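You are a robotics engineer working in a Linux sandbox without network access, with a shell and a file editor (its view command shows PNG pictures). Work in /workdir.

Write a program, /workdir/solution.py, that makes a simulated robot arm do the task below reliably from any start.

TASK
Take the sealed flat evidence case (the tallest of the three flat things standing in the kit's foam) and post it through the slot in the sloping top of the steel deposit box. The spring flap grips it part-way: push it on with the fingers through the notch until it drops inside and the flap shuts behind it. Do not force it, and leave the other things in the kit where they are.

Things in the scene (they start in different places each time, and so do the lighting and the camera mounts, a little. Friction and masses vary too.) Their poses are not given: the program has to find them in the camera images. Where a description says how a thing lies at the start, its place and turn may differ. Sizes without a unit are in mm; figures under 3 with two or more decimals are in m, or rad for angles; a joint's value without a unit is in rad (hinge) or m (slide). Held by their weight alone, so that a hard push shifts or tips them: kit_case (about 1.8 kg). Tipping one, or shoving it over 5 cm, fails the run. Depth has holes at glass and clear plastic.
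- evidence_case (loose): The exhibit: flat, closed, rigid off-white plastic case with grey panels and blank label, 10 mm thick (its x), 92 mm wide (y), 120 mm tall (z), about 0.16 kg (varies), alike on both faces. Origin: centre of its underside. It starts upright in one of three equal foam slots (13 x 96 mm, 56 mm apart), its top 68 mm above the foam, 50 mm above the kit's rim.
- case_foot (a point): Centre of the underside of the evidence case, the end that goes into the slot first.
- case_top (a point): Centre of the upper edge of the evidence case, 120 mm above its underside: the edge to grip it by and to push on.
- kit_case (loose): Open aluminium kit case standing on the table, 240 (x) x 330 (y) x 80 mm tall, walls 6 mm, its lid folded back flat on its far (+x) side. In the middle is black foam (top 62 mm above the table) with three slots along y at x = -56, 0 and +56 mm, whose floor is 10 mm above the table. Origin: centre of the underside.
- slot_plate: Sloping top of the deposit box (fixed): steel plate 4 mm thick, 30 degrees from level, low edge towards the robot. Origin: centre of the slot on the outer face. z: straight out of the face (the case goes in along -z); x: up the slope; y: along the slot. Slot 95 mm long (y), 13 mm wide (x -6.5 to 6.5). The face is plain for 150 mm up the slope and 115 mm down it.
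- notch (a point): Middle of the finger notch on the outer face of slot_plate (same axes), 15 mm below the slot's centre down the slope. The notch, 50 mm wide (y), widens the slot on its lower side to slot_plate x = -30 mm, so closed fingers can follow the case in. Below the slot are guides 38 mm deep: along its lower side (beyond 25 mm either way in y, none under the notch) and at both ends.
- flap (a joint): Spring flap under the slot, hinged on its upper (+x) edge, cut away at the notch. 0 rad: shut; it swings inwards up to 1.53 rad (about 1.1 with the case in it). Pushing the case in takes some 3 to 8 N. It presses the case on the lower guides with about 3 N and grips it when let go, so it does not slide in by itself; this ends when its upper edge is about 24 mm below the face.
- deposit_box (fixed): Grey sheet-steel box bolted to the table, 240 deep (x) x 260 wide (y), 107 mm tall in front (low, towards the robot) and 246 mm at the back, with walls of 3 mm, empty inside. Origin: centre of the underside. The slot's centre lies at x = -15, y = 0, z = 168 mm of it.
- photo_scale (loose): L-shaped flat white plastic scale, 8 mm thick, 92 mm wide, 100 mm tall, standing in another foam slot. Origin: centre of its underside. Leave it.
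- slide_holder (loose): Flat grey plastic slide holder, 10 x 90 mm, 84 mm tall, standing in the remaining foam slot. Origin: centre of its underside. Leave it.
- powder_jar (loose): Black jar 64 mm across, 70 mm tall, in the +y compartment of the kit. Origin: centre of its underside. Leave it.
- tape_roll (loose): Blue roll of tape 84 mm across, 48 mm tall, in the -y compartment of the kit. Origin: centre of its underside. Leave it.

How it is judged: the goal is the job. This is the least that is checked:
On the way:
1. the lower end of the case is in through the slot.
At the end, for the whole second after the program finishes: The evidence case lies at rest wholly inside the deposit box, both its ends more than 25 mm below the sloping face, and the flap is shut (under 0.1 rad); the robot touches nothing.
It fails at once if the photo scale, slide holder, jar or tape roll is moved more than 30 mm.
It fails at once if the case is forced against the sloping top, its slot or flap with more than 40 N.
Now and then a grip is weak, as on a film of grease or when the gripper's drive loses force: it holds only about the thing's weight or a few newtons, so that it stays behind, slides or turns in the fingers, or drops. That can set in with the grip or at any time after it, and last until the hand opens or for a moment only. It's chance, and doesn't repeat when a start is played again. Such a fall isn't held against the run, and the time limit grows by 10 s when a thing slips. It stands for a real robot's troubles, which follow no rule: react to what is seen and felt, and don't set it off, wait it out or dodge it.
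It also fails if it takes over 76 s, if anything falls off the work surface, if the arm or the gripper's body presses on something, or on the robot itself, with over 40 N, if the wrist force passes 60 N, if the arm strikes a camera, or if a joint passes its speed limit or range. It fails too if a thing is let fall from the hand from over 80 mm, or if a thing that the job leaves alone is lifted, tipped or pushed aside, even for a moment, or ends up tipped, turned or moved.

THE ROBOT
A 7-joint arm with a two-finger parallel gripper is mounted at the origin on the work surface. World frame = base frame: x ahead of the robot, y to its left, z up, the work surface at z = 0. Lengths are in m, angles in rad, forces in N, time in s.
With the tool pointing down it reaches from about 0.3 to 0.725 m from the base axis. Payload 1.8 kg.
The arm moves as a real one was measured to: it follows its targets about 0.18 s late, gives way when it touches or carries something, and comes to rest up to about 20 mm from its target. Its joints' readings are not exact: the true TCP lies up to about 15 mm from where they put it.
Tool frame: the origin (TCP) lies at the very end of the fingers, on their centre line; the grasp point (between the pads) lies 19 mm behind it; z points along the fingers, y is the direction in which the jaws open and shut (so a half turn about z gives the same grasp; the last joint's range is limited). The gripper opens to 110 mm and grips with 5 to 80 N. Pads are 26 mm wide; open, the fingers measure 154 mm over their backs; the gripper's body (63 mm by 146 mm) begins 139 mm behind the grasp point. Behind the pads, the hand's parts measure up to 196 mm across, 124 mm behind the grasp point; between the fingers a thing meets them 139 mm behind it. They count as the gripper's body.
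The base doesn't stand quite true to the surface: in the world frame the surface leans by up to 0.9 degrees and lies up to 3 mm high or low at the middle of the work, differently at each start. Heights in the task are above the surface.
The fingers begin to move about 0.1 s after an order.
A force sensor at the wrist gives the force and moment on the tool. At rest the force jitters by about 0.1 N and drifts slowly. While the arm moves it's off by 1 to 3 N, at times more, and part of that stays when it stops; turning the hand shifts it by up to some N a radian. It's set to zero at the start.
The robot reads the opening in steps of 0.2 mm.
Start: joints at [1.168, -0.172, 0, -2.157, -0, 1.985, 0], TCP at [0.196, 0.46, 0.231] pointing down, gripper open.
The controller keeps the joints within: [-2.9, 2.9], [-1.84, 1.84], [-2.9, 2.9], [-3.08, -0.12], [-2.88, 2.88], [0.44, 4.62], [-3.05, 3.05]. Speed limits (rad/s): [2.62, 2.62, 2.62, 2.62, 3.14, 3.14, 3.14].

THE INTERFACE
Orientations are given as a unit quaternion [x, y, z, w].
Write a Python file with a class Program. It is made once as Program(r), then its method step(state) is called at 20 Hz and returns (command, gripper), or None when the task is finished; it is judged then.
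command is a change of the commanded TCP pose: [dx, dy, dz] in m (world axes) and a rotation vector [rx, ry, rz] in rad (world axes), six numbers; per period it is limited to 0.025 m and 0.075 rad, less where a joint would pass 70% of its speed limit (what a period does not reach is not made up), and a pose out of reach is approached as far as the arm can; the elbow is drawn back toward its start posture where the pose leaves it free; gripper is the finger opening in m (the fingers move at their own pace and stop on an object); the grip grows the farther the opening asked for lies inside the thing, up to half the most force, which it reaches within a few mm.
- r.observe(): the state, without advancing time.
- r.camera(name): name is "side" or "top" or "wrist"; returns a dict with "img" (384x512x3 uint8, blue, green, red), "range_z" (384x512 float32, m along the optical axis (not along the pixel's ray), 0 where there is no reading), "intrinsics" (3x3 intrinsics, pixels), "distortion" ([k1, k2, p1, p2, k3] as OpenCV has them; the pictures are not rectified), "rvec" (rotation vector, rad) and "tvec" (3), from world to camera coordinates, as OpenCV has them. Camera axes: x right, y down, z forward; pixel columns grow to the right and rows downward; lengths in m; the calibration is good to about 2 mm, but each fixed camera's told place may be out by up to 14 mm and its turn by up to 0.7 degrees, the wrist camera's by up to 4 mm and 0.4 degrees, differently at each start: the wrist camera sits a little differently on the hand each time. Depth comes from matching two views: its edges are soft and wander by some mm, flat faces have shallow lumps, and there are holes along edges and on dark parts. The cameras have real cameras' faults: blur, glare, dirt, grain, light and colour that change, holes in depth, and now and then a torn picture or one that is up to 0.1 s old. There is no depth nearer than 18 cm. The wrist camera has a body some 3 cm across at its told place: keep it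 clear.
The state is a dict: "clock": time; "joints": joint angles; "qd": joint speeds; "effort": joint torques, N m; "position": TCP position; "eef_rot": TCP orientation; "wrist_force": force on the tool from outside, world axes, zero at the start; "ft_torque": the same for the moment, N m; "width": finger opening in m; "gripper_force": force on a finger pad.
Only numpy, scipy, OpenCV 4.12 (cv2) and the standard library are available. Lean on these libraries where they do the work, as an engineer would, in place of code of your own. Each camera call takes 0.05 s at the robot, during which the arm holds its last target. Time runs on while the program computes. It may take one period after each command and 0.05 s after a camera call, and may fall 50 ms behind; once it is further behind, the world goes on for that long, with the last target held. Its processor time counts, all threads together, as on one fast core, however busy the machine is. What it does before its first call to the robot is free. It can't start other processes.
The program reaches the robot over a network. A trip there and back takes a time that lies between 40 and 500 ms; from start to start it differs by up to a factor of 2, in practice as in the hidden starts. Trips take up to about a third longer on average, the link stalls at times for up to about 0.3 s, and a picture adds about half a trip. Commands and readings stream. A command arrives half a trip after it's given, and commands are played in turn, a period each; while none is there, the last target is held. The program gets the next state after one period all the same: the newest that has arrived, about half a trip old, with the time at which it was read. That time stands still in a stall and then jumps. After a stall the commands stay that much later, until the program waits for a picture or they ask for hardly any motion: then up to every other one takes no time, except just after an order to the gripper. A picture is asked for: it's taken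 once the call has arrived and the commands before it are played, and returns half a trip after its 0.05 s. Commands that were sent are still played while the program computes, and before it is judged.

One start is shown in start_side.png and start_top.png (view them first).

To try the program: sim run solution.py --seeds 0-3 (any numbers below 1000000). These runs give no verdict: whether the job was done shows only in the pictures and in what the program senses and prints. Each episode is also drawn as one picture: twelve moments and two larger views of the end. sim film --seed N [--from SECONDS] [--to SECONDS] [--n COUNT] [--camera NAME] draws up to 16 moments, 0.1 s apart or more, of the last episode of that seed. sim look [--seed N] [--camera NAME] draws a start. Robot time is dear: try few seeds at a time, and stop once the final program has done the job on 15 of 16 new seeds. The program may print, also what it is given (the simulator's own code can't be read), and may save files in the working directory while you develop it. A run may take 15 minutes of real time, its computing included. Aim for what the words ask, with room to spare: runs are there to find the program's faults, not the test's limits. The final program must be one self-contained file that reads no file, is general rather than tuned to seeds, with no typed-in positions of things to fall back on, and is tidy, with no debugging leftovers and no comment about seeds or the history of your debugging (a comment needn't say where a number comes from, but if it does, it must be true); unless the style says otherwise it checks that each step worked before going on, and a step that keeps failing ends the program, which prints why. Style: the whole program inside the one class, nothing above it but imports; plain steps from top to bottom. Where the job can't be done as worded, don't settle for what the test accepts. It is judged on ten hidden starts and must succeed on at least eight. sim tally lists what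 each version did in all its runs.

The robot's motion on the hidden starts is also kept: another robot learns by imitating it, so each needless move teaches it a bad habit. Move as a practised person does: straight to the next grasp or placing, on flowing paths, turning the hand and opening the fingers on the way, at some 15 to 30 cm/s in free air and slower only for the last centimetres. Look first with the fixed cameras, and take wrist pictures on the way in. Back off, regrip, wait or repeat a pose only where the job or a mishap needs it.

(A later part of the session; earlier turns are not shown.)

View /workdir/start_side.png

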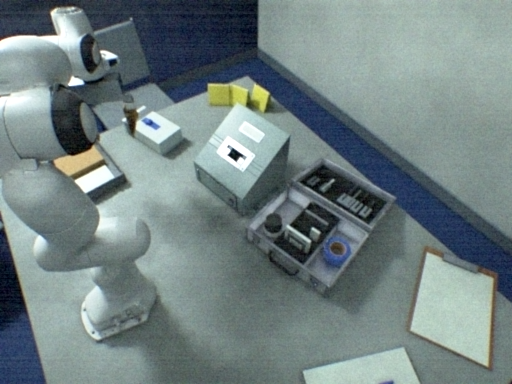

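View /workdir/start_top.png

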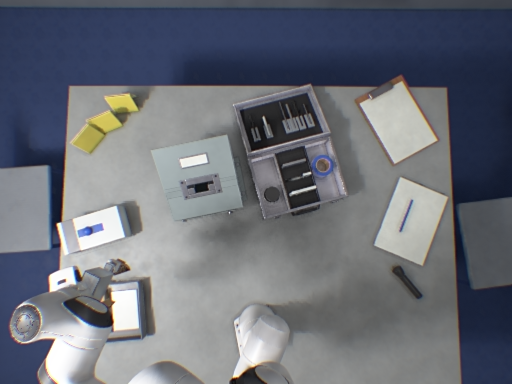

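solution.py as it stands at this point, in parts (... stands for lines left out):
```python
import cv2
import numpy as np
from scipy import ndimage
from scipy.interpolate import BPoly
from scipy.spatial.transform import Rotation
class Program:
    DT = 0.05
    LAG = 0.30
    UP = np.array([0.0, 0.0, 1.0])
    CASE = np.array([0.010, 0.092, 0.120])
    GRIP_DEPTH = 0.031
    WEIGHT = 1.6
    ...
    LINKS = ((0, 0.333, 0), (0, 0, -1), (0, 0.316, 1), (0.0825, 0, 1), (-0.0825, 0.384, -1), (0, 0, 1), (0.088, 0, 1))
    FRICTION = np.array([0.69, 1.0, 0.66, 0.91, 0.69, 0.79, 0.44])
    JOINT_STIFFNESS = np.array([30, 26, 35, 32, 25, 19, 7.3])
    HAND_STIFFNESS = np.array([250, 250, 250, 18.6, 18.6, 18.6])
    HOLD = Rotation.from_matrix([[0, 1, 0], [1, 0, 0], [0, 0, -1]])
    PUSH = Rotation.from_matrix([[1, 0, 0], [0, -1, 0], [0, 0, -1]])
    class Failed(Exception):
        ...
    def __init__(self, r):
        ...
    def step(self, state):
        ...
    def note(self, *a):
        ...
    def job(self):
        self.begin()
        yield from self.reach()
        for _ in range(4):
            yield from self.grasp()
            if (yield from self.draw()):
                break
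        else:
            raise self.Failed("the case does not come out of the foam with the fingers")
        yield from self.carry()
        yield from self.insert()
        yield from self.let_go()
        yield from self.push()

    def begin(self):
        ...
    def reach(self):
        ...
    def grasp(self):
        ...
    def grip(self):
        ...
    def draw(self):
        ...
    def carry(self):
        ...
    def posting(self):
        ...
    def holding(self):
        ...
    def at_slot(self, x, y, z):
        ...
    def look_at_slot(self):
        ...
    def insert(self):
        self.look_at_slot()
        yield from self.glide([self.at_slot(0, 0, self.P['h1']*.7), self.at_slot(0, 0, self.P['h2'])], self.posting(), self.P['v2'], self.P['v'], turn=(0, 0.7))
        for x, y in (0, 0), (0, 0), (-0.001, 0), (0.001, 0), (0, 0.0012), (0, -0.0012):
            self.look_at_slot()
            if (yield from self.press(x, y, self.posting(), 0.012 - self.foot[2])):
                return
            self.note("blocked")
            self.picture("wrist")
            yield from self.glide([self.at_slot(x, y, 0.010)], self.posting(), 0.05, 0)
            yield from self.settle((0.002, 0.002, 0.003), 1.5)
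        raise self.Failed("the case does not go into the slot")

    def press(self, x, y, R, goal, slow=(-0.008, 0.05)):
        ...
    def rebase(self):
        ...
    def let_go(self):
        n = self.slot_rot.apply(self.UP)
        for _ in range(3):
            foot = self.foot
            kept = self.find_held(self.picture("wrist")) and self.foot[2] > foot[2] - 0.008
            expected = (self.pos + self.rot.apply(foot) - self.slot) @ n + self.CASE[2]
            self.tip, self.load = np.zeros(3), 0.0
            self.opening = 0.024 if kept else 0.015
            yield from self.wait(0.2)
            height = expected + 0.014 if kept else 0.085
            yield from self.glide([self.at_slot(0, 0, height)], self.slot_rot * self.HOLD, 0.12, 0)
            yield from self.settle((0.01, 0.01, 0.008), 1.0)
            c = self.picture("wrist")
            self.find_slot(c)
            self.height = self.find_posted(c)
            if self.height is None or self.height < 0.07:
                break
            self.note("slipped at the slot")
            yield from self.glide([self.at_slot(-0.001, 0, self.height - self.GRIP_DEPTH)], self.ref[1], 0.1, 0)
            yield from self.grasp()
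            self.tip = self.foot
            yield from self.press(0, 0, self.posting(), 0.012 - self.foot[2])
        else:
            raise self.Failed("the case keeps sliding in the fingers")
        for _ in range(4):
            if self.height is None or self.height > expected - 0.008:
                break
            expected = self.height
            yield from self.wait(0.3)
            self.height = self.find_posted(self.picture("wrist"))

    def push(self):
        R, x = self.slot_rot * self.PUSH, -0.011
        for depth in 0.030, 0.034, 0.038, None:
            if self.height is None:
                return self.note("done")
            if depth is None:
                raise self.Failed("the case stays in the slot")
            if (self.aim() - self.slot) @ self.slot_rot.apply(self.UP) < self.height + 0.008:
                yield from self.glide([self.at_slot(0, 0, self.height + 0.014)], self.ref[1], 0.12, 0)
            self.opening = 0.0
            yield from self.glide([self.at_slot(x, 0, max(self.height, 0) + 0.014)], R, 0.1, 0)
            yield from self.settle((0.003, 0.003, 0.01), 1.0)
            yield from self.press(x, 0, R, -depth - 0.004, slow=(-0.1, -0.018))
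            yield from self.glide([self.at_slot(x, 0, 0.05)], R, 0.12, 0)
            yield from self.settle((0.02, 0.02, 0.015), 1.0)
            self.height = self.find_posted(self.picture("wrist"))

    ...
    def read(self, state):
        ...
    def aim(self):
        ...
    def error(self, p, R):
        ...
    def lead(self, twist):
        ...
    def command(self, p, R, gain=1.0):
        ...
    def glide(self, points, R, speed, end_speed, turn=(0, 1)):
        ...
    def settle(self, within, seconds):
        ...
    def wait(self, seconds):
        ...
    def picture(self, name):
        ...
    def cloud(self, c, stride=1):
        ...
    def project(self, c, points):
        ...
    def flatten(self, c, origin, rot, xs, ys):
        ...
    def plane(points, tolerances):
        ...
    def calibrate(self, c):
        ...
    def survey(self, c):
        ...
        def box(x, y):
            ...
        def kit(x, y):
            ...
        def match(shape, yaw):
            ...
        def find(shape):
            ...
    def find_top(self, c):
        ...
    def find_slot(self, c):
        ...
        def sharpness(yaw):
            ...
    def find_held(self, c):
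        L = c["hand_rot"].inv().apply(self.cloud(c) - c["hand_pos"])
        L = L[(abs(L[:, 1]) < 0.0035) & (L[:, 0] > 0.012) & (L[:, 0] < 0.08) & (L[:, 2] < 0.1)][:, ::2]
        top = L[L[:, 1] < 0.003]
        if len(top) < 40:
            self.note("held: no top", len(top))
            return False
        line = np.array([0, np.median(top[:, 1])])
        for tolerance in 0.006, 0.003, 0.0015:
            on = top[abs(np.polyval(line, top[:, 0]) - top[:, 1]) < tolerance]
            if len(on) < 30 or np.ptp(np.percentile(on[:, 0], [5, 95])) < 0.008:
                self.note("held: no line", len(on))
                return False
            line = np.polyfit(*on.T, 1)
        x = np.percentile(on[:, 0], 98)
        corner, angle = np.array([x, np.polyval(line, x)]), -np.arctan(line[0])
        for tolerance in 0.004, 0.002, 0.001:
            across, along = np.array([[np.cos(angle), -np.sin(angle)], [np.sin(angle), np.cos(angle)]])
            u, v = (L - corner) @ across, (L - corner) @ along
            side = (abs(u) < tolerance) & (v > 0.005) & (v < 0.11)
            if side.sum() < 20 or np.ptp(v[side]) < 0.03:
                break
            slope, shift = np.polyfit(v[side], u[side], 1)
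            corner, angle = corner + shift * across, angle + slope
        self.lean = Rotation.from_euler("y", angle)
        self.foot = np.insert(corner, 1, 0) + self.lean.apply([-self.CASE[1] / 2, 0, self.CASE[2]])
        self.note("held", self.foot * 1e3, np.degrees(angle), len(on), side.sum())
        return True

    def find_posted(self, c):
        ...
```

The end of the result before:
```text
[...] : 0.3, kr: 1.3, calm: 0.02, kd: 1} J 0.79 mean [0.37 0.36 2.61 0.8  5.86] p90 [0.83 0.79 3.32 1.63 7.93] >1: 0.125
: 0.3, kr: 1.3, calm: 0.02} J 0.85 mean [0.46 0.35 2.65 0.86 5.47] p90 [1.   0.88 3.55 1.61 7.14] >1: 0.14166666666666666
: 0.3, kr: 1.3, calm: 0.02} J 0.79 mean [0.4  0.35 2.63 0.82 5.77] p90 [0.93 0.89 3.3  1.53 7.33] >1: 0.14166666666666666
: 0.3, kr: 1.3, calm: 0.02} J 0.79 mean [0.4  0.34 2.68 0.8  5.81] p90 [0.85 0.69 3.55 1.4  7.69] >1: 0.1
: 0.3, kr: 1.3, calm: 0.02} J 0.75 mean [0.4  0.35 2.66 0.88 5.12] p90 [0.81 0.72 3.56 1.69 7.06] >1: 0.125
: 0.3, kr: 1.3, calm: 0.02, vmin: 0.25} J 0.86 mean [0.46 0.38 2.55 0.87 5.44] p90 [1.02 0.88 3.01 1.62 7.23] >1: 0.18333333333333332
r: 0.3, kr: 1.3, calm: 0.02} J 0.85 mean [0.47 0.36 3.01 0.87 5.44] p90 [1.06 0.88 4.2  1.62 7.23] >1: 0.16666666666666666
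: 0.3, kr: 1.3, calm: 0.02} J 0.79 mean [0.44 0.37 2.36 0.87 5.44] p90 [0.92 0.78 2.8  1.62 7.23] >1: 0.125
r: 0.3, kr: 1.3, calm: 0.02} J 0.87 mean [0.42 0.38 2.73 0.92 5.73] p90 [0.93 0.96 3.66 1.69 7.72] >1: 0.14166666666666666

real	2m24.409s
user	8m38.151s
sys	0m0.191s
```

```bash
cd /workdir; python3 - <<'E'
import pickle,cv2,numpy as np
o=[]
for f in(24640,50039):
    log,pics=pickle.load(open('data/r_%d.pkl'%f,'rb'))
    o.append(np.hstack([c['img'] for n,c,s,v in pics if n in('look_at_slot','let_go')][:2]+[pics[-1][1]['img']]))
cv2.imwrite('w.png',np.vstack(o))
E
```

View /workdir/w.png

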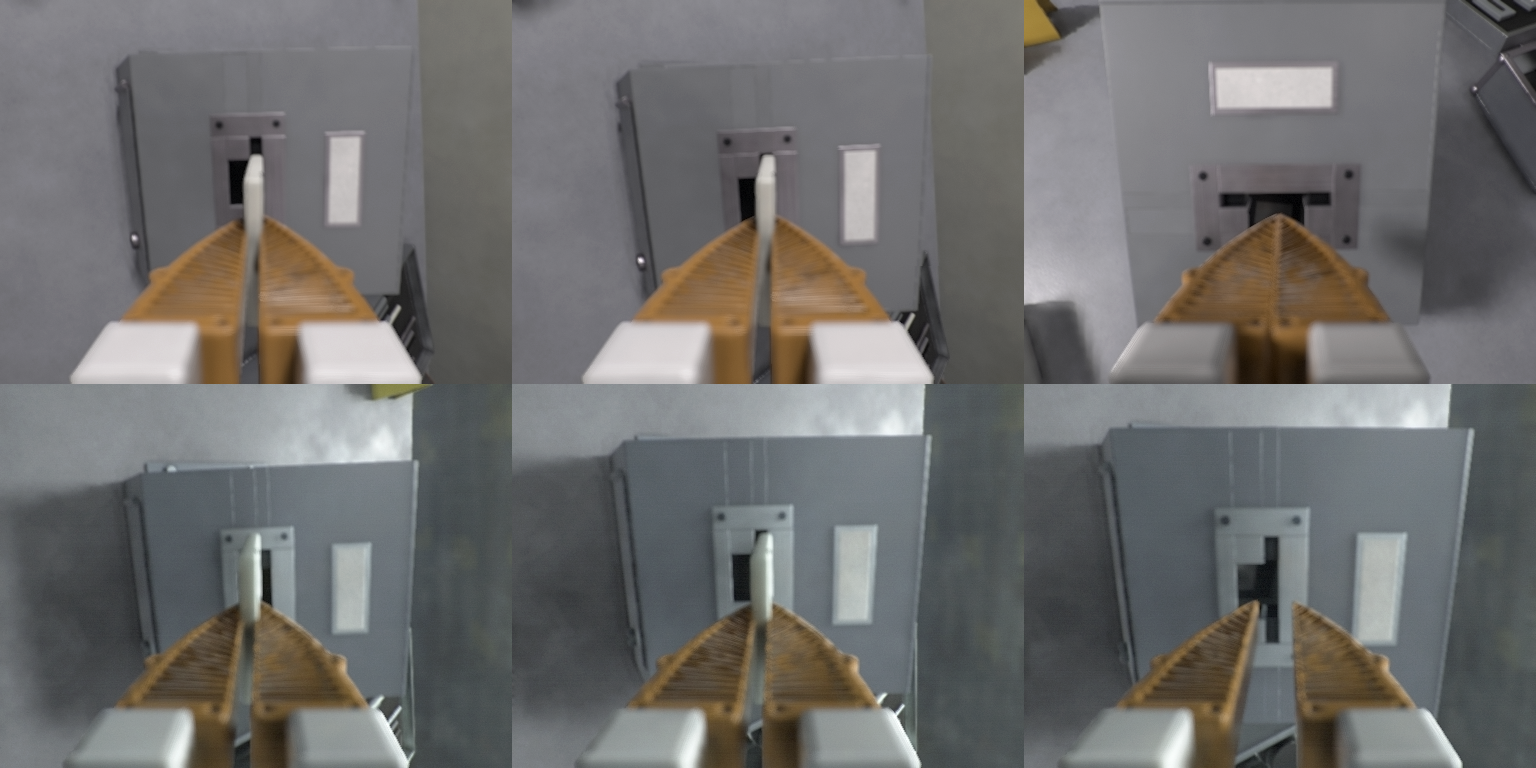

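```bash
cd /workdir; cat > v9.py <<'E'
import pickle,sys,glob,cv2,numpy as np
from solution import Program,Rotation,ndimage
np.set_printoptions(precision=2,suppress=True,linewidth=200)
self=p=Program(None);p.note=lambda *a:0
for f in sorted(glob.glob('data/r_*')):
  log,pics=pickle.load(open(f,'rb'));print(f)
  for n,c,s,v in pics:
    if n in('draw','look_at_slot','insert','carry') and 'hand_rot' in c and p.find_held(c):
        # side face plane
        R=c['hand_rot']*p.lean;o=c['hand_pos']+c['hand_rot'].apply(p.foot)+R.apply([.046,0,0])
        ys=np.arange(-12,12.01,.25);zs=np.arange(-115,-5,2.)
        I=p.flatten(c,o,R*Rotation.from_matrix([[0,0,1],[1,0,0],[0,1,0]]),ys,zs).clip(0)**2.2
        r=[]
        for a,b in((-115,-85),(-85,-55),(-55,-25),(-35,-10)):
            g=np.gradient(I[(zs>=a)&(zs<b)].mean(0));l,rr=ys[np.where(ys<-2,g,-9).argmax()],ys[np.where(ys>2,g,9).argmin()];r.append((l,rr))
        L=c['hand_rot'].inv().apply(p.cloud(c)-c['hand_pos'])*1e3
        T=L[(abs(L[:,2]-(p.foot[2]*1e3-120))<2)&(L[:,0]>18)&(L[:,0]<42)&(abs(L[:,1])<9)]
        print('   lat',n,np.array(r).mean(1),np.diff(r).T,np.percentile(T[:,1],[2,98]))
    if n not in('look_at_slot','let_go','insert'):continue
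    self.slot,self.slot_rot=v['slot'],v['slot_rot']
    if 'base' not in pics[0][3]:pics[0][3]['base']=pics[-1][3]['slot_rot']
    L = self.slot_rot.inv().apply(self.cloud(c, 3) - self.slot)
    L = L[(abs(L - (0.015, 0.01, 0)) < (0.11, 0.1, 0.03)).all(1)]
    a, b, z = self.plane(L, (0.008, 0.004, 0.002, 0.002))
    origin = self.slot + self.slot_rot.apply([0, 0, z]);rot = self.slot_rot * Rotation.from_rotvec([b, -a, 0])
    xs, ys = np.arange(-85, 70, 0.5), np.arange(15, 105, 0.5)
    I = np.log(self.flatten(c, origin, rot, xs, ys).clip(0) + 0.05)
    rr = np.hypot(*np.mgrid[-13:14, -13:14]) / 2
    dot = cv2.GaussianBlur((rr > 3.2).astype(np.float32), None, 2)
    S = cv2.matchTemplate(I, dot, cv2.TM_CCOEFF_NORMED)
    S2=cv2.dilate(S,np.ones((9,3)))
    _, best, _, (j, i) = cv2.minMaxLoc(S2[:, :-114] + S2[:, 114:])
    sc=[]
    for jj in(j,j+114):
        patch=cv2.resize(cv2.getRectSubPix(S,(17,17),(jj,i)),None,fx=9,fy=9,interpolation=cv2.INTER_LANCZOS4);_,q,_,at=cv2.minMaxLoc(patch)
        sc.append(np.array([xs[jj+13],ys[i+13]])+(np.array(at)-76)/18)
    d=sc[1]-sc[0];yaw=np.arctan2(d[1],d[0]);m=(sc[0]+sc[1])/2
    origin=origin+rot.apply([*m/1e3,0]);rot=rot*Rotation.from_euler('z',yaw);origin=origin-rot.apply([-.008,.06,0])
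    out=[]
    for xs,ys in((np.arange(60,120,.5),np.arange(-15,45,1.)),):
        I=self.flatten(c,origin,rot,xs,ys);A=np.arange(-2,2.01,.1)
        sh=[(np.diff(cv2.warpAffine(I,np.array([[1,2*np.tan(np.radians(a)),-60*np.tan(np.radians(a))],[0,1,0]]),I.shape[::-1],flags=cv2.INTER_CUBIC,borderMode=1).mean(0))**2).sum() for a in A];out.append(A[np.argmax(sh)])
    e=np.degrees((pics[0][3]['base'].inv()*rot).as_rotvec())
    print(n,round(best,2),np.linalg.norm(d).round(2),'screw yaw',e,'label',(e[2]+out[0]).round(2),pics[0][3]['base'].inv().apply(origin-pics[-1][3]['slot'])*1e3)
E
python3 v9.py
```

```text
data/r_22041.pkl
   lat carry [-0.62 -0.75 -1.   -1.38] [[10.75 11.   10.5   9.75]] [-5.25  3.92]
   lat insert [-0.5  -0.25 -0.5  -0.75] [[10.5 11.5 11.5 11.5]] [-5.16  4.15]
insert 1.96 57.23 screw yaw [-0.05  0.01  0.26] label 0.06 [ 0.99 -0.63  0.18]
   lat insert [-0.38 -0.25 -0.5  -0.62] [[10.75 11.5  11.5  11.25]] [-5.17  3.74]
insert 1.96 57.17 screw yaw [0.   0.   0.21] label 0.11 [ 0.27 -0.01 -0.  ]
   lat insert [-0.38 -0.5  -0.88 -0.88] [[10.75 11.   10.75 10.75]] [-5.11  4.29]
insert 1.97 57.11 screw yaw [-0.   -0.    0.33] label 0.13 [0.85 0.6  0.32]
   lat insert [-0.38 -0.25 -4.5   1.5 ] [[10.25  9.   14.   11.5 ]] [-5.15  4.29]
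insert 1.97 57.17 screw yaw [-0.03  0.07  0.5 ] label 0.2 [1.5  1.93 0.61]
data/r_24640.pkl
   lat draw [-0.38 -0.5  -0.12 -0.12] [[ 9.75 10.    8.75  8.75]] [-4.52  3.99]
   lat look_at_slot [-0.5  -1.   -1.25 -1.25] [[10.   9.5  9.5  9.5]] [-4.9   3.99]
look_at_slot 1.96 57.13 screw yaw [-0.02 -0.14  0.38] label 0.18 [ 1.99 -2.1   0.58]
   lat look_at_slot [-0.38 -0.5  -0.5  -0.75] [[ 9.75 10.    9.5   8.5 ]] [-4.93  3.98]
look_at_slot 1.95 57.07 screw yaw [-0.01 -0.13  0.47] label 0.17 [ 1.81 -1.01  0.62]
let_go 1.96 57.0 screw yaw [0.13 0.05 0.54] label 0.24 [-0.43  0.58 -0.2 ]
let_go 1.96 57.17 screw yaw [-0.    0.    0.54] label 0.14 [ 0.49 -0.03  0.  ]
data/r_50039.pkl
   lat draw [0.62 0.62 0.   0.25] [[10.75 10.25  9.5   8.5 ]] [-5.11  3.86]
   lat look_at_slot [2.   1.12 0.75 1.5 ] [[9.   9.25 9.5  7.5 ]] [-5.12  3.85]
look_at_slot 1.9 57.18 screw yaw [-0.04 -0.1   0.23] label -0.27 [ 1.87 -0.1   0.41]
   lat look_at_slot [0.88 0.62 0.25 0.25] [[10.75 10.75 10.5  10.  ]] [-5.16  3.87]
look_at_slot 1.87 57.06 screw yaw [0. 0. 0.] label -0.3 [ 0.08 -0.06  0.  ]
let_go 1.85 56.72 screw yaw [0.19 0.08 0.17] label -0.23 [-1.68  1.77 -0.55]
let_go 1.86 57.11 screw yaw [ 0.05  0.07 -0.06] label -0.36 [-1.    0.69 -0.4 ]
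data/r_9091.pkl
   lat draw [-0.12 -0.25  0.38  0.62] [[9.75 9.5  8.25 8.25]] [-4.92  4.69]
   lat look_at_slot [-0.25 -0.25  0.25  0.25] [[10.  10.  10.5 10.5]] [-4.94  4.13]
look_at_slot 1.96 57.45 screw yaw [ 0.07 -0.08 -0.05] label -0.45 [ 1.36 -1.6  -0.53]
   lat look_at_slot [-0.25 -0.25 -0.12  0.  ] [[10.   10.    9.75  9.5 ]] [-4.92  4.13]
look_at_slot 1.95 57.22 screw yaw [ 0.13 -0.07  0.04] label -0.46 [ 0.62 -0.6  -0.48]
   lat insert [-0.25 -0.88 -1.12 -1.25] [[10.    9.75 10.25  8.5 ]] [-4.74  4.13]
insert 1.96 57.45 screw yaw [ 0.08 -0.    0.29] label -0.21 [ 0.35 -0.19 -0.33]
   lat look_at_slot [ 0.   -0.25  0.25  0.38] [[10.5  10.    9.    8.75]] [-4.94  4.69]
look_at_slot 1.96 57.28 screw yaw [ 0.08 -0.01  0.07] label -0.23 [ 0.54 -0.5  -0.1 ]
   lat insert [ 0.12 -0.75 -1.5  -1.62] [[10.25  9.5   9.5   9.25]] [-4.43  5.25]
insert 1.95 57.33 screw yaw [0.08 0.01 0.11] label -0.29 [ 0.28 -0.15 -0.2 ]
   lat look_at_slot [ 0.    0.12 -0.12  0.38] [[10.5   9.25  9.75  8.75]] [-4.95  4.69]
look_at_slot 1.96 57.33 screw yaw [ 0.06 -0.01  0.22] label -0.28 [ 0.73 -0.64 -0.01]
   lat insert [-0.12 -1.   -1.75 -2.12] [[ 9.75 10.    9.5   8.75]] [-4.32  4.69]
insert 1.96 57.44 screw yaw [0.1  0.01 0.14] label -0.26 [ 0.12 -0.23 -0.28]
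   lat look_at_slot [-0.25 -0.25 -0.12  0.25] [[10.   10.    9.75  9.  ]] [-4.9   4.13]
look_at_slot 1.96 57.33 screw yaw [0.07 0.01 0.14] label -0.26 [ 0.51 -0.62 -0.  ]
let_go 1.94 57.39 screw yaw [ 0.13 -0.05  0.37] label -0.23 [0.44 1.01 0.02]
let_go 1.93 57.45 screw yaw [0.   0.   0.37] label -0.13 [ 0.3   0.01 -0.  ]
```

```bash
cd /workdir; cp solution.py old1.py; cat > solution.py <<'E'
import cv2
import numpy as np
from scipy import ndimage
from scipy.interpolate import BPoly
from scipy.spatial.transform import Rotation


class Program:
    """Takes the evidence case from the kit and posts it into the deposit box.

    job() lists the steps. Each step is a generator that yields one command per period.
    """

    DT = 0.05
    LAG = 0.30  # from giving a command to reading its effect
    UP = np.array([0.0, 0.0, 1.0])
    THICK, WIDE, TALL, WEIGHT = 0.010, 0.092, 0.120, 1.6
    GRIP_DEPTH = 0.031  # of the fingertips below the case's top
    NOTCH_X = -0.011  # where the pads fit the notch and still cover the case's top
    HOLD = Rotation.from_matrix([[0, 1, 0], [1, 0, 0], [0, 0, -1]])  # jaws across the slot
    PUSH = Rotation.from_matrix([[1, 0, 0], [0, -1, 0], [0, 0, -1]])  # jaws along the slot

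    # The arm: modified DH rows (a, d, sin alpha), and its springs and friction as fitted to logged torques.
    LINKS = ((0, 0.333, 0), (0, 0, -1), (0, 0.316, 1), (0.0825, 0, 1), (-0.0825, 0.384, -1), (0, 0, 1), (0.088, 0, 1))
    FRICTION = np.array([0.69, 1.0, 0.66, 0.91, 0.69, 0.79, 0.44])
    JOINT_STIFFNESS = np.array([30, 26, 35, 32, 25, 19, 7.3])
    FLANGE_STIFFNESS = np.array([250, 250, 250, 18.6, 18.6, 18.6])

    class Failed(Exception):
        """A step kept failing."""

    def __init__(self, r):
        cv2.setNumThreads(1)
        self.r = r
        self.rays = {}
        self.time = 0.0
        self.clock = -1.0
        self.steps = self.job()

    def step(self, state):
        self.read(state)
        try:
            return next(self.steps, None)
        except self.Failed as why:
            print("Stopped:", why)
            return None

    def note(self, *a):  #DBG
        print("%.2f" % self.time, *a)  #DBG

    # ------------------------------------------------------------------ the job

    def job(self):
        self.begin()
        yield from self.reach()
        yield from self.draw_out()
        yield from self.carry()
        yield from self.insert()
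        yield from self.let_go()
        yield from self.push_home()
        print("The case is in the box and the flap is shut.")

    def begin(self):
        """Find the kit and the box, and see where the wrist camera sits on the hand."""
        self.sent = self.ref = (self.pos, self.rot)
        self.past = [(self.time, np.r_[self.pos, self.rot.as_quat()])]
        self.posture = self.joints
        self.sliding, self.torque, self.bias = np.zeros(7), np.zeros(7), np.zeros(6)
        self.tip = np.zeros(3)  # the point that is steered, in the tool frame
        self.speed, self.load, self.opening = 0.0, 0.0, 0.11
        self.mount_error = None
        self.look("top", self.find_kit_and_box, "the kit and the box")
        self.look("wrist", self.find_fingers, "the fingers")

    def reach(self):
        """Swing over to the case, look at it on the way down, and put the fingers around it."""
        above = self.top + 0.06 * self.UP
        rise = self.aim() + 0.35 * (above - self.aim())
        rise[2] = 0.29
        path = [rise, above + 0.11 * self.UP, above]
        yield from self.glide(path, self.kit_rot * self.HOLD, 0.30, 0.02, turn=(0, 0.85))
        self.look("wrist", self.find_top, "the top of the case")
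        self.opening = 0.036
        path = [self.top + height * self.UP for height in (0.03, 0.02, -self.GRIP_DEPTH)]
        yield from self.glide(path, self.kit_rot * self.HOLD, 0.12, turn=(0, 0.5))

    def grip(self):
        """Close on the case and see how it sits in the fingers."""
        yield from self.settle((0.005, 0.0013, 0.004))
        self.opening = 0.0
        for _ in range(20):
            yield self.command(*self.ref, learn=False)
            if self.width < self.THICK + 0.0005:
                break
        self.look("wrist", self.find_held, "the case in the fingers")

    def draw_out(self):
        """Lift the case; while it is still in the foam, check that it comes along."""
        start = self.aim()
        for _ in range(4):
            yield from self.grip()
            gripped, self.load = self.foot, self.WEIGHT
            yield from self.glide([start + 0.048 * self.UP], self.ref[1], 0.15, 0.10)
            seen = self.find_held(self.picture("wrist")) or self.find_held(self.picture("wrist"))
            if seen and self.holding() and self.foot[2] < gripped[2] + 0.003:
                return
            print("The case slipped in the foam: gripping it again.")
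            self.speed = 0.0
            yield from self.glide([start + 0.02 * self.UP], self.ref[1], 0.12, 0.06)
            self.opening, self.load = 0.036, 0.0
            yield from self.glide([start], self.ref[1], 0.06)
        raise self.Failed("the case does not come out of the foam with the fingers")

    def carry(self):
        """Bring the foot of the case over the slot in one arc."""
        self.tip = self.foot
        yield from self.glide([self.aim() + 0.022 * self.UP], self.ref[1], 0.18, 0.18)
        path = [self.aim() + 0.20 * self.UP, self.at_slot(0, 0, 0.15), self.at_slot(0, 0, 0.052)]
        yield from self.glide(path, self.posting(), 0.28, 0.02, turn=(0.1, 0.85))
        if not self.holding():
            self.picture("top")  #DBG
            self.picture("side")  #DBG
            raise self.Failed("the case was dropped")

    def insert(self):
        """Line the case up with the slot and slide it in until the fingers near the face."""
        self.look("wrist", self.find_slot_and_held, "the slot and the case in the fingers")
        path = [self.at_slot(0, 0, 0.036), self.at_slot(0, 0, 0.021)]
        yield from self.glide(path, self.posting(), 0.06, 0.018, turn=(0, 0.7))
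        for x, y in (0, 0), (0, 0), (0.001, 0), (-0.001, 0), (0, 0.0012), (0, -0.0012):
            self.look("wrist", self.find_slot_and_held, "the slot and the case in the fingers")
            if (yield from self.feed(x, y)):
                return
            print("The case met the rim of the slot: lining it up again.")
            yield from self.glide([self.at_slot(x, y, 0.016)], self.posting(), 0.05)
            yield from self.settle((0.003, 0.003, 0.004))
        raise self.Failed("the case does not go into the slot")

    def feed(self, x, y):
        """Lower the held case through the slot: slowly and lightly until it is past the rim."""
        R = self.posting()
        goal = 0.012 - self.lean.inv().apply(self.foot)[2]
        z, rest, on_rim = self.in_slot(self.aim())[2], self.force, 0
        for i in range(200):
            at = self.in_slot(self.steered())
            resistance = self.slot_rot.inv().apply(self.force - rest)[2]
            if i % 4 == 0 and -0.012 < at[2] < 0.008:  #DBG
                self.note("feed", at * 1e3, self.slot_rot.inv().apply(self.force - rest))  #DBG
            if at[2] < goal + 0.005:
                return True
            if resistance > 18 or on_rim > 40:
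                break
            if at[2] > -0.003:
                on_rim += at[2] < 0.001
                room = 0.0005 + 0.15 * max(at[2] - 0.005, 0)
                speed = 0.018 * np.clip(2 - abs(at[:2] - (x, y)).max() / room, 0.15, 1)
                lead = 0.010
            else:
                speed, lead = (0.035 if at[2] > -0.012 else 0.08), 0.035
            z = max(z - self.DT * speed, at[2] - lead, goal)
            yield self.command(self.at_slot(x, y, z) - R.apply(self.tip), R, learn=resistance < 6 or at[2] < -0.003)
        self.speed = 0.0
        return False

    def let_go(self):
        """Leave the case to the flap and draw back to just above its top."""
        for _ in range(4):
            foot = self.foot
            kept = self.find_held(self.picture("wrist")) and self.foot[2] > foot[2] - 0.008
            expected = self.in_slot(self.pos + self.rot.apply(foot))[2] + self.TALL
            self.tip, self.load, self.speed = np.zeros(3), 0.0, 0.0
            # A case that slid up in the fingers may hardly be in the slot: they stay close to prop it.
            self.opening = 0.028 if kept else 0.016
            yield from self.wait(0.15)
            height = expected + 0.014 if kept else 0.085
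            yield from self.glide([self.at_slot(0, 0, height)], self.slot_rot * self.HOLD, 0.10)
            yield from self.settle((0.01, 0.01, 0.008))
            self.look("wrist", self.find_slot_and_posted, "the slot")
            if self.height is None or self.height < 0.07:
                break
            print("The case slid in the fingers: gripping it again.")
            yield from self.glide([self.at_slot(0, 0, self.height - self.GRIP_DEPTH)], self.ref[1], 0.08)
            yield from self.grip()
            self.tip = self.foot
            if not (yield from self.feed(0, 0)):
                raise self.Failed("the case is stuck in the slot")
        else:
            raise self.Failed("the case keeps sliding in the fingers")
        for _ in range(4):  # where the flap is slippery, the case slides on by itself
            if self.height is None or self.height > expected - 0.010:
                break
            expected = self.height
            yield from self.wait(0.25)
            self.look("wrist", self.find_posted, "the slot")

    def push_home(self):
        """Turn the closed fingers to fit the notch and push the case on until it drops."""
        R = self.slot_rot * self.PUSH
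        for depth in 0.031, 0.035, 0.039:
            if self.height is None:
                return
            clear = max(self.height, 0) + 0.014
            if self.in_slot(self.aim())[2] < clear - 0.006:
                yield from self.glide([self.at_slot(0, 0, clear)], self.ref[1], 0.10)
            self.opening = 0.0
            yield from self.glide([self.at_slot(self.NOTCH_X, 0, clear)], R, 0.10)
            self.look("wrist", self.find_posted, "the slot")
            if self.height is None:
                return
            z, rest = clear, self.force
            for i in range(100):
                at = self.in_slot(self.steered())
                if i % 6 == 0:  #DBG
                    self.note("push", at * 1e3, self.slot_rot.inv().apply(self.force - rest))  #DBG
                if at[2] < 0.003 - depth or np.linalg.norm(self.force - rest) > 16:
                    break
                z = max(z - self.DT * 0.06, at[2] - 0.03, -depth)
                yield self.command(self.at_slot(self.NOTCH_X, 0, z), R)
            self.speed = 0.0
            yield from self.glide([self.at_slot(self.NOTCH_X, 0, -0.005)], R, 0.05, 0.05)
            yield from self.glide([self.at_slot(self.NOTCH_X, 0, 0.045)], R, 0.15)
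            yield from self.settle((0.02, 0.02, 0.015))
            self.look("wrist", self.find_posted, "the slot")
        if self.height is not None:
            raise self.Failed("the case stays in the slot")

    def holding(self):
        return self.width > self.THICK / 2

    def posting(self):
        """The turn of the hand that lines the held case up with the slot."""
        return self.slot_rot * self.HOLD * self.lean.inv()

    def at_slot(self, x, y, z):
        return self.slot + self.slot_rot.apply([x, y, z])

    def in_slot(self, points):
        return self.slot_rot.inv().apply(points - self.slot)

    # ------------------------------------------------------------------ motion

    def read(self, state):
        self.state = state  #DBG
        self.fresh = state["clock"] > self.clock
        self.clock = state["clock"]
        self.time = max(self.time, self.clock)
        self.joints = np.array(state["joints"])
        self.pos = np.array(state["position"])
        self.rot = Rotation.from_quat(state["eef_rot"])
        self.force = np.array(state["wrist_force"])
        self.width = state["width"]

    def aim(self):
        """Where the steered point is meant to be."""
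        return self.ref[0] + self.ref[1].apply(self.tip)

    def steered(self):
        """Where the steered point is."""
        return self.pos + self.rot.apply(self.tip)

    def error(self, p, R):
        return np.r_[p + R.apply(self.tip) - self.steered(), (R * self.rot.inv()).as_rotvec()]

    def glide(self, points, R, speed, end_speed=0.0, turn=(0, 1)):
        """Move the steered point along a Bezier curve; the hand turns to R over the share `turn` of the way."""
        path = BPoly(np.array([self.aim(), *points])[:, None], [0, 1])(np.linspace(0, 1, 101))
        s = np.r_[0, np.cumsum(np.linalg.norm(np.diff(path, axis=0), axis=1) + 1e-8)]
        v = np.sqrt(np.minimum(self.speed ** 2 + 0.9 * s, end_speed ** 2 + 0.7 * (s[-1] - s))).clip(1e-4, speed)
        t = np.r_[0, np.cumsum(2 * np.diff(s) / (v[1:] + v[:-1]))]
        start = self.ref[1]
        swing = (R * start.inv()).as_rotvec()
        periods = int(np.ceil(max(t[-1], 1.1 * np.linalg.norm(swing) / (turn[1] - turn[0])) / self.DT))
        for u in np.arange(1, periods + 1) / periods:
            k = np.clip((u - turn[0]) / (turn[1] - turn[0]), 0, 1)
            rot = Rotation.from_rotvec(swing * k * k * (3 - 2 * k)) * start
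            point = np.array([np.interp(u * t[-1], t, column) for column in path.T])
            yield self.command(point - rot.apply(self.tip), rot)
        self.speed = end_speed

    def settle(self, within):
        """Give the arm up to a second to come this near its target, along the tool's axes."""
        for i in range(20):
            if np.all(abs(self.rot.inv().apply(self.error(*self.ref)[:3])) < within):
                break
            yield self.command(*self.ref)
        self.note("settle", i, self.rot.inv().apply(self.error(*self.ref)[:3]) * 1e3)  #DBG

    def wait(self, seconds):
        for _ in range(round(seconds / self.DT)):
            yield self.command(*self.ref, learn=False)

    def command(self, p, R, learn=True):
        """One period's command for the wanted TCP pose, allowing for the arm's friction and its error so far."""
        lead = self.friction_lead(np.r_[p - self.ref[0], (R * self.ref[1].inv()).as_rotvec()])
        self.ref = (p, R)
        offset = self.feedback(learn)
        rot = Rotation.from_rotvec(offset[3:]) * R
        pos = self.aim() + offset[:3] - rot.apply(self.tip) + lead[:3]
        rot = Rotation.from_rotvec(lead[3:]) * rot
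        move, turn = pos - self.sent[0], (rot * self.sent[1].inv()).as_rotvec()
        move *= 0.024 / max(np.linalg.norm(move), 0.024)
        turn *= 0.074 / max(np.linalg.norm(turn), 0.074)
        self.sent = (self.sent[0] + move, Rotation.from_rotvec(turn) * self.sent[1])
        self.time += self.DT
        return np.r_[move, turn], self.opening

    def friction_lead(self, motion):
        """How far the target must lead the TCP for the arm's springs to beat joint friction and the load."""
        T, axes, origins = np.eye(4), [], []
        for (a, d, sa), c, s in zip(self.LINKS, np.cos(self.joints), np.sin(self.joints)):
            ca = 1 - abs(sa)
            T = T @ [[c, -s, 0, a], [s * ca, c * ca, -sa, -d * sa], [s * sa, c * sa, ca, d * ca], [0, 0, 0, 1]]
            axes.append(T[:3, 2])
            origins.append(T[:3, 3])
        J, flange = (np.c_[np.cross(axes, p - origins), axes].T for p in (self.pos, T[:3] @ [0, 0, 0.107, 1]))
        elbow = 0.28 * self.DT * (self.posture - self.joints)
        joint_motion = elbow + np.linalg.pinv(J) @ (motion - J @ elbow)
        self.sliding = np.clip(self.sliding + joint_motion / 0.002, -1, 1)
        self.torque += 0.5 * (0.78 * self.FRICTION * self.sliding + self.load * J[2] - self.torque)
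        stiffness = np.diag(self.JOINT_STIFFNESS) + flange.T * self.FLANGE_STIFFNESS @ flange
        return J @ np.linalg.solve(stiffness, self.torque)

    def feedback(self, learn):
        """PI correction against the pose that was wanted one lag ago, firmest across the fingers."""
        p, R = self.ref
        quat = R.as_quat() * np.sign(R.as_quat() @ self.past[-1][1][3:])
        self.past = self.past[-30:] + [(self.time, np.r_[p, quat])]
        times, poses = map(np.array, zip(*self.past))
        when = self.clock - self.LAG + np.array([-0.1, 0, 0.1])
        due = np.array([np.interp(when, times, column) for column in poses.T]).T
        errors = np.array([self.error(pose[:3], Rotation.from_quat(pose[3:])) for pose in due])
        scale = np.array([1, 1, 1, 0.1, 0.1, 0.1])
        e, travel = errors.mean(0) * scale, (errors[2] - errors[0]) * scale
        pace = np.linalg.norm(travel) / 0.02
        slack = 0.4 * np.clip(pace - 0.3, 0, 1)  # being a little early or late on the path is no error
        e -= travel * np.clip(e @ travel / (travel @ travel + 1e-12), -slack, slack)
        e = e.clip(-0.006, 0.006) / scale
        self.e = e  #DBG
        along = R.apply(self.UP) * (e[:3] @ R.apply(self.UP))
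        if self.fresh and learn:
            rate = np.r_[2.2 * (e[:3] - along) + 0.5 * along, 1.2 * e[3:]] / (1 + pace ** 2)
            self.bias = np.clip(self.bias + self.DT * rate, -0.02 / scale, 0.02 / scale)
        return self.bias + np.r_[0.5 * (e[:3] - along) + 0.2 * along, 0.3 * e[3:]]

    # ------------------------------------------------------------------ cameras

    def look(self, camera, find, what):
        for _ in range(4):
            if find(self.picture(camera)):
                return
        raise self.Failed(f"cannot see {what}")

    def picture(self, name):
        """A picture with the camera's pose and, for the wrist camera, the hand's pose at that moment."""
        c = dict(self.r.camera(name))
        self.read(self.r.observe())
        c["rot"] = Rotation.from_rotvec(c["rvec"]).inv()
        c["pos"] = -c["rot"].apply(c["tvec"])
        if name == "wrist" and self.mount_error is not None:
            c["hand_rot"] = c["rot"] * self.mount_rot.inv()
            c["hand_pos"] = c["pos"] - c["hand_rot"].apply(self.mount_pos)
            c["pos"] = c["pos"] - c["hand_rot"].apply(self.mount_error)
        return c

    def cloud(self, c, stride=1):
        """The depth picture as points in the world."""
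        key = c["intrinsics"].tobytes()
        if key not in self.rays:
            pixels = np.mgrid[:384, :512][::-1].reshape(2, -1).T.astype(np.float32)
            flat = cv2.undistortPoints(pixels[:, None], c["intrinsics"], c["distortion"])
            self.rays[key] = np.dstack([flat.reshape(384, 512, 2), np.ones((384, 512), np.float32)])
        z = c["range_z"][::stride, ::stride]
        return c["rot"].apply(self.rays[key][::stride, ::stride][z > 0] * z[z > 0, None]) + c["pos"]

    @staticmethod
    def flatten(c, origin, rot, xs, ys):
        """The grey picture of a frame's xy plane, sampled on a grid given in mm."""
        points = origin + np.dstack(np.meshgrid(xs, ys)) @ rot.as_matrix().T[:2] / 1000
        seen = c["rot"].inv().apply(points.reshape(-1, 3) - c["pos"])
        pixels = cv2.projectPoints(seen, np.zeros(3), np.zeros(3), c["intrinsics"], c["distortion"])[0]
        pixels = pixels.reshape(len(ys), len(xs), 2).astype(np.float32)
        grey = cv2.cvtColor(c["img"], cv2.COLOR_BGR2GRAY).astype(np.float32) / 255
        return cv2.remap(grey, pixels, None, cv2.INTER_CUBIC, borderMode=cv2.BORDER_REPLICATE).clip(0)

    @staticmethod
    def plane(points, tolerances):
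        """Fit z = a x + b y + c, dropping the points that lie off it."""
        A = np.c_[points[:, :2], np.ones(len(points))]
        keep = np.ones(len(points), bool)
        for tolerance in tolerances:
            fit = np.linalg.lstsq(A[keep], points[keep, 2], rcond=None)[0]
            keep = abs(A @ fit - points[:, 2]) < tolerance
        return fit

    def find_kit_and_box(self, c):
        """Match the shapes of the box and the kit in a map of heights; the case is in the highest foam slot."""
        P = self.cloud(c)
        P = P[(P[:, 0] > 0.2) & (P[:, 0] < 0.96) & (abs(P[:, 1]) < 0.6)]
        table = self.plane(P[(abs(P[:, 2]) < 0.05) & (P[:, 0] < 0.8)][::5], (0.02, 0.01, 0.007, 0.005))
        P[:, 2] -= P[:, :2] @ table[:2] + table[2]
        cell, corner = 0.005, np.array([0.2, -0.6])
        H = np.full((153, 241), -1, np.float32)
        np.maximum.at(H, tuple(((P[:, :2] - corner) / cell).astype(int).T), P[:, 2])
        gap, nearest = ndimage.distance_transform_edt(H < -0.5, return_indices=True)
        H = H[tuple(nearest)]
        H[(gap > 1.5) | (H > 0.28)] = 0

        def box(x, y):
            return np.where((abs(x) < 0.12) & (abs(y) < 0.13), 0.1767 + x * np.tan(np.pi / 6), 0)

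        def kit(x, y):
            inside = np.where((abs(x) > 0.111) | (abs(y) > 0.156), 0.08, np.where(abs(y) < 0.065, 0.068, 0.015))
            return np.where((x > -0.12) & (abs(y) < 0.165), inside, 0)

        def match(shape, yaw):
            x, y = np.mgrid[-45:46, -45:46] * cell
            x, y = x * np.cos(yaw) + y * np.sin(yaw), y * np.cos(yaw) - x * np.sin(yaw)
            window = (abs(x) < 0.14) & (abs(y) < 0.185)
            T = shape(x, y)
            T = ((T - T[window].mean()) * window).astype(np.float32)
            _, score, _, at = cv2.minMaxLoc(cv2.matchTemplate(np.pad(H, 45), T, cv2.TM_CCORR))
            return score / (T ** 2).sum(), yaw, *(corner + (np.array(at[::-1]) + 0.5) * cell)

        def find(shape):
            rough = max(match(shape, yaw) for yaw in np.radians(np.arange(-48, 49, 8)))[1]
            score, yaw, x, y = max(match(shape, yaw) for yaw in rough + np.radians(np.arange(-4, 5)))
            return score, np.array([x, y, 0]), Rotation.from_euler("z", yaw)

        box_score, box_pos, box_rot = find(box)
        cells = np.dstack([*(np.indices(H.shape) * cell + corner[:, None, None]), 0 * H]) - box_pos
        H[(abs(cells @ box_rot.as_matrix()) < (0.14, 0.15, 1)).all(-1)] = 0
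        H = np.minimum(H, 0.085)
        kit_score, kit_pos, self.kit_rot = find(kit)
        L = self.kit_rot.inv().apply(P - kit_pos)
        slots = (-0.056, 0, 0.056)
        heights = [L[(abs(L[:, 0] - x) < 0.014) & (abs(L[:, 1]) < 0.045), 2] for x in slots]
        heights = [np.percentile(h, 90) if len(h) else 0 for h in heights]
        self.top = kit_pos + self.kit_rot.apply([slots[np.argmax(heights)], 0, 0.13])
        self.slot = box_pos + box_rot.apply([-0.015, 0, 0.168])
        self.slot_rot = box_rot * Rotation.from_euler("y", -np.pi / 6)
        self.note("survey", self.top, self.slot, np.array([box_score, kit_score]), np.array(heights))  #DBG
        return box_score > 0.6 and kit_score > 0.45 and max(heights) > 0.112

    def find_fingers(self, c):
        """Correct the wrist camera's told place by where it sees the open fingers."""
        self.mount_rot = self.rot.inv() * c["rot"]
        self.mount_pos = self.rot.inv().apply(c["pos"] - self.pos)
        x, y, z = self.rot.inv().apply(self.cloud(c) - self.pos).T
        half = self.width / 2
        finger = (z > -0.05) & (z < -0.015) & (abs(x) < 0.02)
        pad = finger & (abs(x) < 0.005) & (abs(y + half) < 0.008)
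        if pad.sum() < 40:
            return False
        across = np.median(y[pad]) + half
        flank = finger & (abs(abs(y - across) - half - 0.006) < 0.004)
        if flank.sum() < 40:
            return False
        self.mount_error = np.array([np.percentile(x[flank], 70) - 0.013, across, 0])
        self.note("mount", self.mount_error * 1e3)  #DBG
        return True

    def find_top(self, c):
        """The top edge of the case as it stands in the foam."""
        L = self.kit_rot.inv().apply(self.cloud(c) - self.top)
        L = L[(abs(L) < (0.042, 0.09, 0.03)).all(1)]
        if len(L) < 200:
            return False
        L = L[abs(L[:, 2] - np.sort(L[:, 2])[-120]) < 0.004]
        L = L[abs(L[:, 0] - np.median(L[:, 0])) < 0.01]
        if len(L) < 200:
            return False
        ends = np.percentile(L[:, 1], [1, 99])
        slope, x = np.polyfit(L[:, 1] - ends.mean(), L[:, 0], 1)
        self.note("top", len(L), np.array([x, *ends, np.median(L[:, 2])]) * 1e3, np.degrees(slope))  #DBG
        if abs(np.ptp(ends) - self.WIDE) > 0.018:
            return False
        self.top = self.top + self.kit_rot.apply([x, ends.mean(), np.median(L[:, 2])])
        self.kit_rot = self.kit_rot * Rotation.from_euler("z", -slope)
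        return True

    def find_held(self, c):
        """The foot and the lean of the case in the tool frame, from its top and the narrow side facing the camera."""
        L = c["hand_rot"].inv().apply(self.cloud(c) - c["hand_pos"])
        L = L[(abs(L[:, 1]) < 0.0035) & (L[:, 0] > 0.016) & (L[:, 0] < 0.08) & (L[:, 2] < 0.1)][:, ::2]
        top = L[L[:, 1] < 0.003]
        if len(top) < 40:
            self.note("held: no top", len(top))  #DBG
            return False
        line = np.array([0, np.median(top[:, 1])])
        for tolerance in 0.006, 0.003, 0.0015:
            on = top[abs(np.polyval(line, top[:, 0]) - top[:, 1]) < tolerance]
            if len(on) < 30 or np.ptp(np.percentile(on[:, 0], [5, 95])) < 0.008:
                self.note("held: no line", len(on))  #DBG
                return False
            line = np.polyfit(*on.T, 1)
        end = np.percentile(on[:, 0], 98)
        corner, angle = np.array([end, np.polyval(line, end)]), -np.arctan(line[0])
        for tolerance in 0.005, 0.002, 0.001:
            across, down = np.array([[np.cos(angle), -np.sin(angle)], [np.sin(angle), np.cos(angle)]])
            u, v = (L - corner) @ across, (L - corner) @ down
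            side = (abs(u) < tolerance) & (v > 0.005) & (v < 0.11)
            if side.sum() < 20 or np.ptp(v[side]) < 0.025:
                break
            slope, shift = np.polyfit(v[side], u[side], 1)
            corner, angle = corner + shift * across, angle + slope
        self.lean = Rotation.from_euler("y", angle)
        corner = np.insert(corner, 1, 0)

        # The two bright edges of the narrow side show how far it lies off the jaws' middle.
        ys = np.arange(-8, 8.1, 0.25)
        side_rot = c["hand_rot"] * self.lean * Rotation.from_matrix([[0, 0, 1], [1, 0, 0], [0, 1, 0]])
        I = self.flatten(c, c["hand_pos"] + c["hand_rot"].apply(corner), side_rot, ys, np.arange(35, 100, 2.0))
        rise = np.gradient((I ** 2.2).mean(0))
        left, right = ys[np.where(ys < 0, rise, -1).argmax()], ys[np.where(ys > 0, rise, 1).argmin()]
        if abs(right - left - 10.3) < 1.5:
            corner[1] = np.clip((left + right) / 2, -0.8, 0.8) / 1000
        self.foot = corner + self.lean.apply([-self.WIDE / 2, 0, self.TALL])
        self.note("held", self.foot * 1e3, round(np.degrees(angle), 2), len(on), side.sum(), self.width, self.state["gripper_force"])  #DBG
        return True

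    def find_slot(self, c):
        """The slot's pose: the face from depth, the place on it from the two screws at the slot's +y end."""
        L = self.in_slot(self.cloud(c, 3))
        L = L[(abs(L - (0.015, 0.01, 0)) < (0.11, 0.1, 0.04)).all(1)]
        if len(L) < 500:
            return False
        a, b, z = self.plane(L, (0.008, 0.004, 0.002, 0.002))
        origin, rot = self.at_slot(0, 0, z), self.slot_rot * Rotation.from_rotvec([b, -a, 0])

        # The screws are dark dots 57 mm apart; their middle is at (-8, 60) mm from the slot's centre.
        xs, ys = np.arange(-90, 74, 0.5), np.arange(10, 110, 0.5)
        dot = cv2.GaussianBlur((np.hypot(*np.mgrid[-13:14, -13:14]) > 6.4).astype(np.float32), None, 2)
        S = cv2.matchTemplate(np.log(self.flatten(c, origin, rot, xs, ys) + 0.05), dot, cv2.TM_CCOEFF_NORMED)
        near = cv2.dilate(S, np.ones((9, 3)))
        _, score, _, (j, i) = cv2.minMaxLoc(np.minimum(near[:, :-114], near[:, 114:]))
        screws = []
        for k in j, j + 114:
            patch = cv2.resize(cv2.getRectSubPix(S, (21, 21), (k, i)), None, fx=9, fy=9, interpolation=cv2.INTER_LANCZOS4)
            screws.append((xs[k + 13], ys[i + 13]) + (np.array(cv2.minMaxLoc(patch)[3]) - 94) / 18)
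        span = screws[1] - screws[0]
        if score < 0.75 or abs(np.linalg.norm(span) - 57) > 1.2:
            self.note("slot: no", score, span)  #DBG
            return False
        origin = origin + rot.apply([*np.mean(screws, axis=0) / 1000, 0])
        rot = rot * Rotation.from_euler("z", np.arctan2(span[1], span[0]))

        # The label's long edges give a second reading of the turn; the two are averaged.
        I = self.flatten(c, origin, rot, np.arange(68, 128, 0.5), np.arange(-75, -15.0))
        slants = np.radians(np.arange(-1.2, 1.21, 0.1))
        sheared = [cv2.warpAffine(I, np.array([[1, 2 * s, -60 * s], [0, 1, 0]]), I.shape[::-1], flags=cv2.INTER_CUBIC,
                                  borderMode=cv2.BORDER_REPLICATE) for s in slants]
        slant = slants[np.argmax([(np.diff(J.mean(0)) ** 2).sum() for J in sheared])]
        rot = rot * Rotation.from_euler("z", slant / 2)
        self.note("slot", round(score, 2), self.in_slot(origin - rot.apply([-0.008, 0.06, 0])) * 1e3, np.degrees((self.slot_rot.inv() * rot).as_rotvec()), round(np.degrees(slant), 1))  #DBG
        self.slot, self.slot_rot = origin - rot.apply([-0.008, 0.06, 0]), rot
        return True

    def find_posted(self, c):
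        """The height of the case's top over the face; None if the case is gone and the flap is seen shut."""
        P = self.cloud(c)
        hand = c["hand_rot"].inv().apply(P - c["hand_pos"])
        x, y, z = self.in_slot(P[(hand[:, 2] > 0.004) | (hand[:, 0] > 0.018)]).T
        above = (z > 0.004) & (z < 0.13) & (abs(x + 0.001) < 0.009) & (abs(y) < 0.045)
        below = (z > -0.04) & (z <= 0.004) & (abs(x + 0.001) < 0.0035) & (abs(y) < 0.02)
        flap = (abs(z + 0.005) < 0.0025) & (abs(x) < 0.004) & (abs(abs(y) - 0.037) < 0.008)
        case = z[above | below]
        self.note("posted", len(case), np.percentile(case, [10, 70]) * 1e3 if len(case) else None, flap.sum())  #DBG
        self.height = np.percentile(case, 70) if len(case) > 70 else None
        return self.height is not None or flap.sum() > 20

    def find_slot_and_held(self, c):
        if not (self.find_slot(c) and self.find_held(c)):
            return False
        self.tip = self.foot
        return True

    def find_slot_and_posted(self, c):
        self.find_slot(c)
        return self.find_posted(c)
E
sed -i "s/sys._getframe(1).f_code.co_name/(sys._getframe(2) if sys._getframe(1).f_code.co_name=='look' else sys._getframe(1)).f_code.co_name/" wrap.txt
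python3 - <<'E'
import pickle,time,glob,numpy as np
from solution import Program
np.set_printoptions(precision=2,suppress=True,linewidth=200)
p=Program(None);p.width=.008;p.state={'gripper_force':0}
for f in glob.glob('data/r_*')[:4]:
    log,pics=pickle.load(open(f,'rb'))
    for n,c,s,v in pics:
        p.__dict__.update(v);t=time.process_time()
        if n=='begin':p.find_kit_and_box(c)
        elif n=='reach':p.find_top(c)
        elif n=='look_at_slot':p.find_slot_and_held(c)
        elif n in('let_go','push'):p.find_slot_and_posted(c)
        else:continue
        print('      ',n,round(time.process_time()-t,3))
E
```

```text
0.00 survey [ 0.52 -0.13  0.13] [0.52 0.27 0.17] [0.85 0.72] [0.12 0.09 0.09]
       begin 0.402
0.00 top 1002 [ 12.81 -69.15  18.63   4.92] -0.624273904889692
       reach 0.076
0.00 slot 0.94 [  6.59 -20.75   6.18] [ 0.31 -0.25  2.53] -0.5
0.00 held [ 2.44  0.   84.18] -1.13 728 121 0.008 0
       look_at_slot 0.269
0.00 slot 0.93 [-1.74  0.09 -0.41] [ 0.03  0.1  -0.15] -0.3
0.00 held [ 2.4   0.5  84.07] -1.04 748 135 0.008 0
       look_at_slot 0.241
0.00 slot 0.92 [-1.89  1.75 -0.55] [ 0.19  0.08 -0.03] -0.4
0.00 posted 1107 [41.26 46.37] 4
       let_go 0.255
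0.00 slot 0.92 [-1.16  0.67 -0.4 ] [ 0.05  0.07 -0.21] -0.3
0.00 posted 1 [18.57 18.57] 187
       let_go 0.258
0.00 survey [0.5  0.21 0.13] [ 0.57 -0.21  0.17] [0.82 0.7 ] [0.08 0.13 0.09]
       begin 0.413
0.00 top 1131 [ -3.76 -53.75  34.59   4.41] -1.2861687774050654
       reach 0.062
0.00 slot 0.97 [-12.2   -8.18  10.51] [-0.6  -0.88  0.08] -0.4
0.00 held [ 1.94  0.25 86.38] 0.71 618 265 0.008 0
       look_at_slot 0.271
0.00 slot 0.97 [-0.92  1.04  0.05] [ 0.06  0.01 -0.14] -0.5
0.00 held [ 1.77 -0.12 86.27] 0.62 613 266 0.008 0
       look_at_slot 0.211
0.00 slot 0.97 [-0.12 -0.03  0.38] [-0.05  0.06  0.02] -0.3
0.00 held [ 1.98 -0.12 86.24] 0.79 612 265 0.008 0
       look_at_slot 0.21
0.00 slot 0.97 [ 0.03 -0.17  0.09] [-0.03  0.   -0.03] -0.5
0.00 held [ 1.8  -0.12 86.23] 0.61 608 265 0.008 0
       look_at_slot 0.236
0.00 slot 0.98 [-0.26  0.08  0.01] [ 0.01  0.01 -0.03] -0.4
0.00 held [ 1.56 -0.12 86.17] 0.56 617 269 0.008 0
       look_at_slot 0.241
0.00 slot 0.96 [-0.16  1.52  0.02] [ 0.06 -0.06  0.14] -0.6
0.00 posted 883 [37.18 39.  ] 3
       let_go 0.286
0.00 slot 0.95 [-0.24  0.53 -0.  ] [-0.07 -0.01  0.19] -0.5
0.00 posted 1120 [36.66 38.71] 2
       let_go 0.272
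0.00 slot 0.95 [ 0.71 -0.36  0.14] [0.05 0.27 0.2 ] -0.5
0.00 posted 16 [-27.75  25.6 ] 337
       push 0.285
0.00 survey [0.45 0.25 0.13] [ 0.58 -0.21  0.17] [0.84 0.69] [0.09 0.13 0.08]
       begin 0.402
0.00 slot 0.98 [0.24 0.76 0.76] [-0.11  0.11  0.28] -0.1
0.00 posted 11 [11.88 32.08] 185
       push 0.176
0.00 slot 0.98 [-0.5   3.14  0.89] [0.54 0.01 0.23] -0.2
0.00 posted 6 [-23.11   3.52] 332
       push 0.222
0.00 slot 0.87 [0.4  4.26 0.65] [0.65 0.17 0.27] 0.1
0.00 posted 0 None 0
       push 0.191
0.00 slot 0.97 [-0.16  3.02  0.92] [ 0.52 -0.05  0.33] 0.1
0.00 posted 6 [-33.92  13.71] 323
       push 0.191
0.00 survey [ 0.5  -0.31  0.13] [0.49 0.21 0.17] [0.88 0.68] [0.12 0.09 0.1 ]
       begin 0.364
0.00 top 1104 [ -1.19 -43.38  43.85   3.21] -0.4364205125925833
       reach 0.037
0.00 slot 0.98 [-1.26  5.87 10.14] [ 0.22 -1.53  1.18] -0.2
0.00 held [-4.86 -0.8  84.24] -1.41 620 134 0.008 0
       look_at_slot 0.219
0.00 slot 0.97 [2.54 1.53 0.04] [0.01 0.01 2.7 ] -0.3
0.00 held [-5.06 -0.62 83.94] -1.67 611 123 0.008 0
       look_at_slot 0.222
0.00 slot 0.98 [-1.97  1.67 -0.81] [0.14 0.18 0.24] -0.3
0.00 posted 960 [31.34 43.36] 1
       let_go 0.239
0.00 slot 0.98 [-1.11  1.05 -0.62] [0.01 0.13 0.19] -0.4
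0.00 posted 1203 [35.37 39.36] 2
       let_go 0.239
0.00 slot 0.97 [0.98 1.22 0.15] [ 0.58 -0.02  0.36] -0.4
0.00 posted 8 [-35.18  33.04] 279
       push 0.242
```

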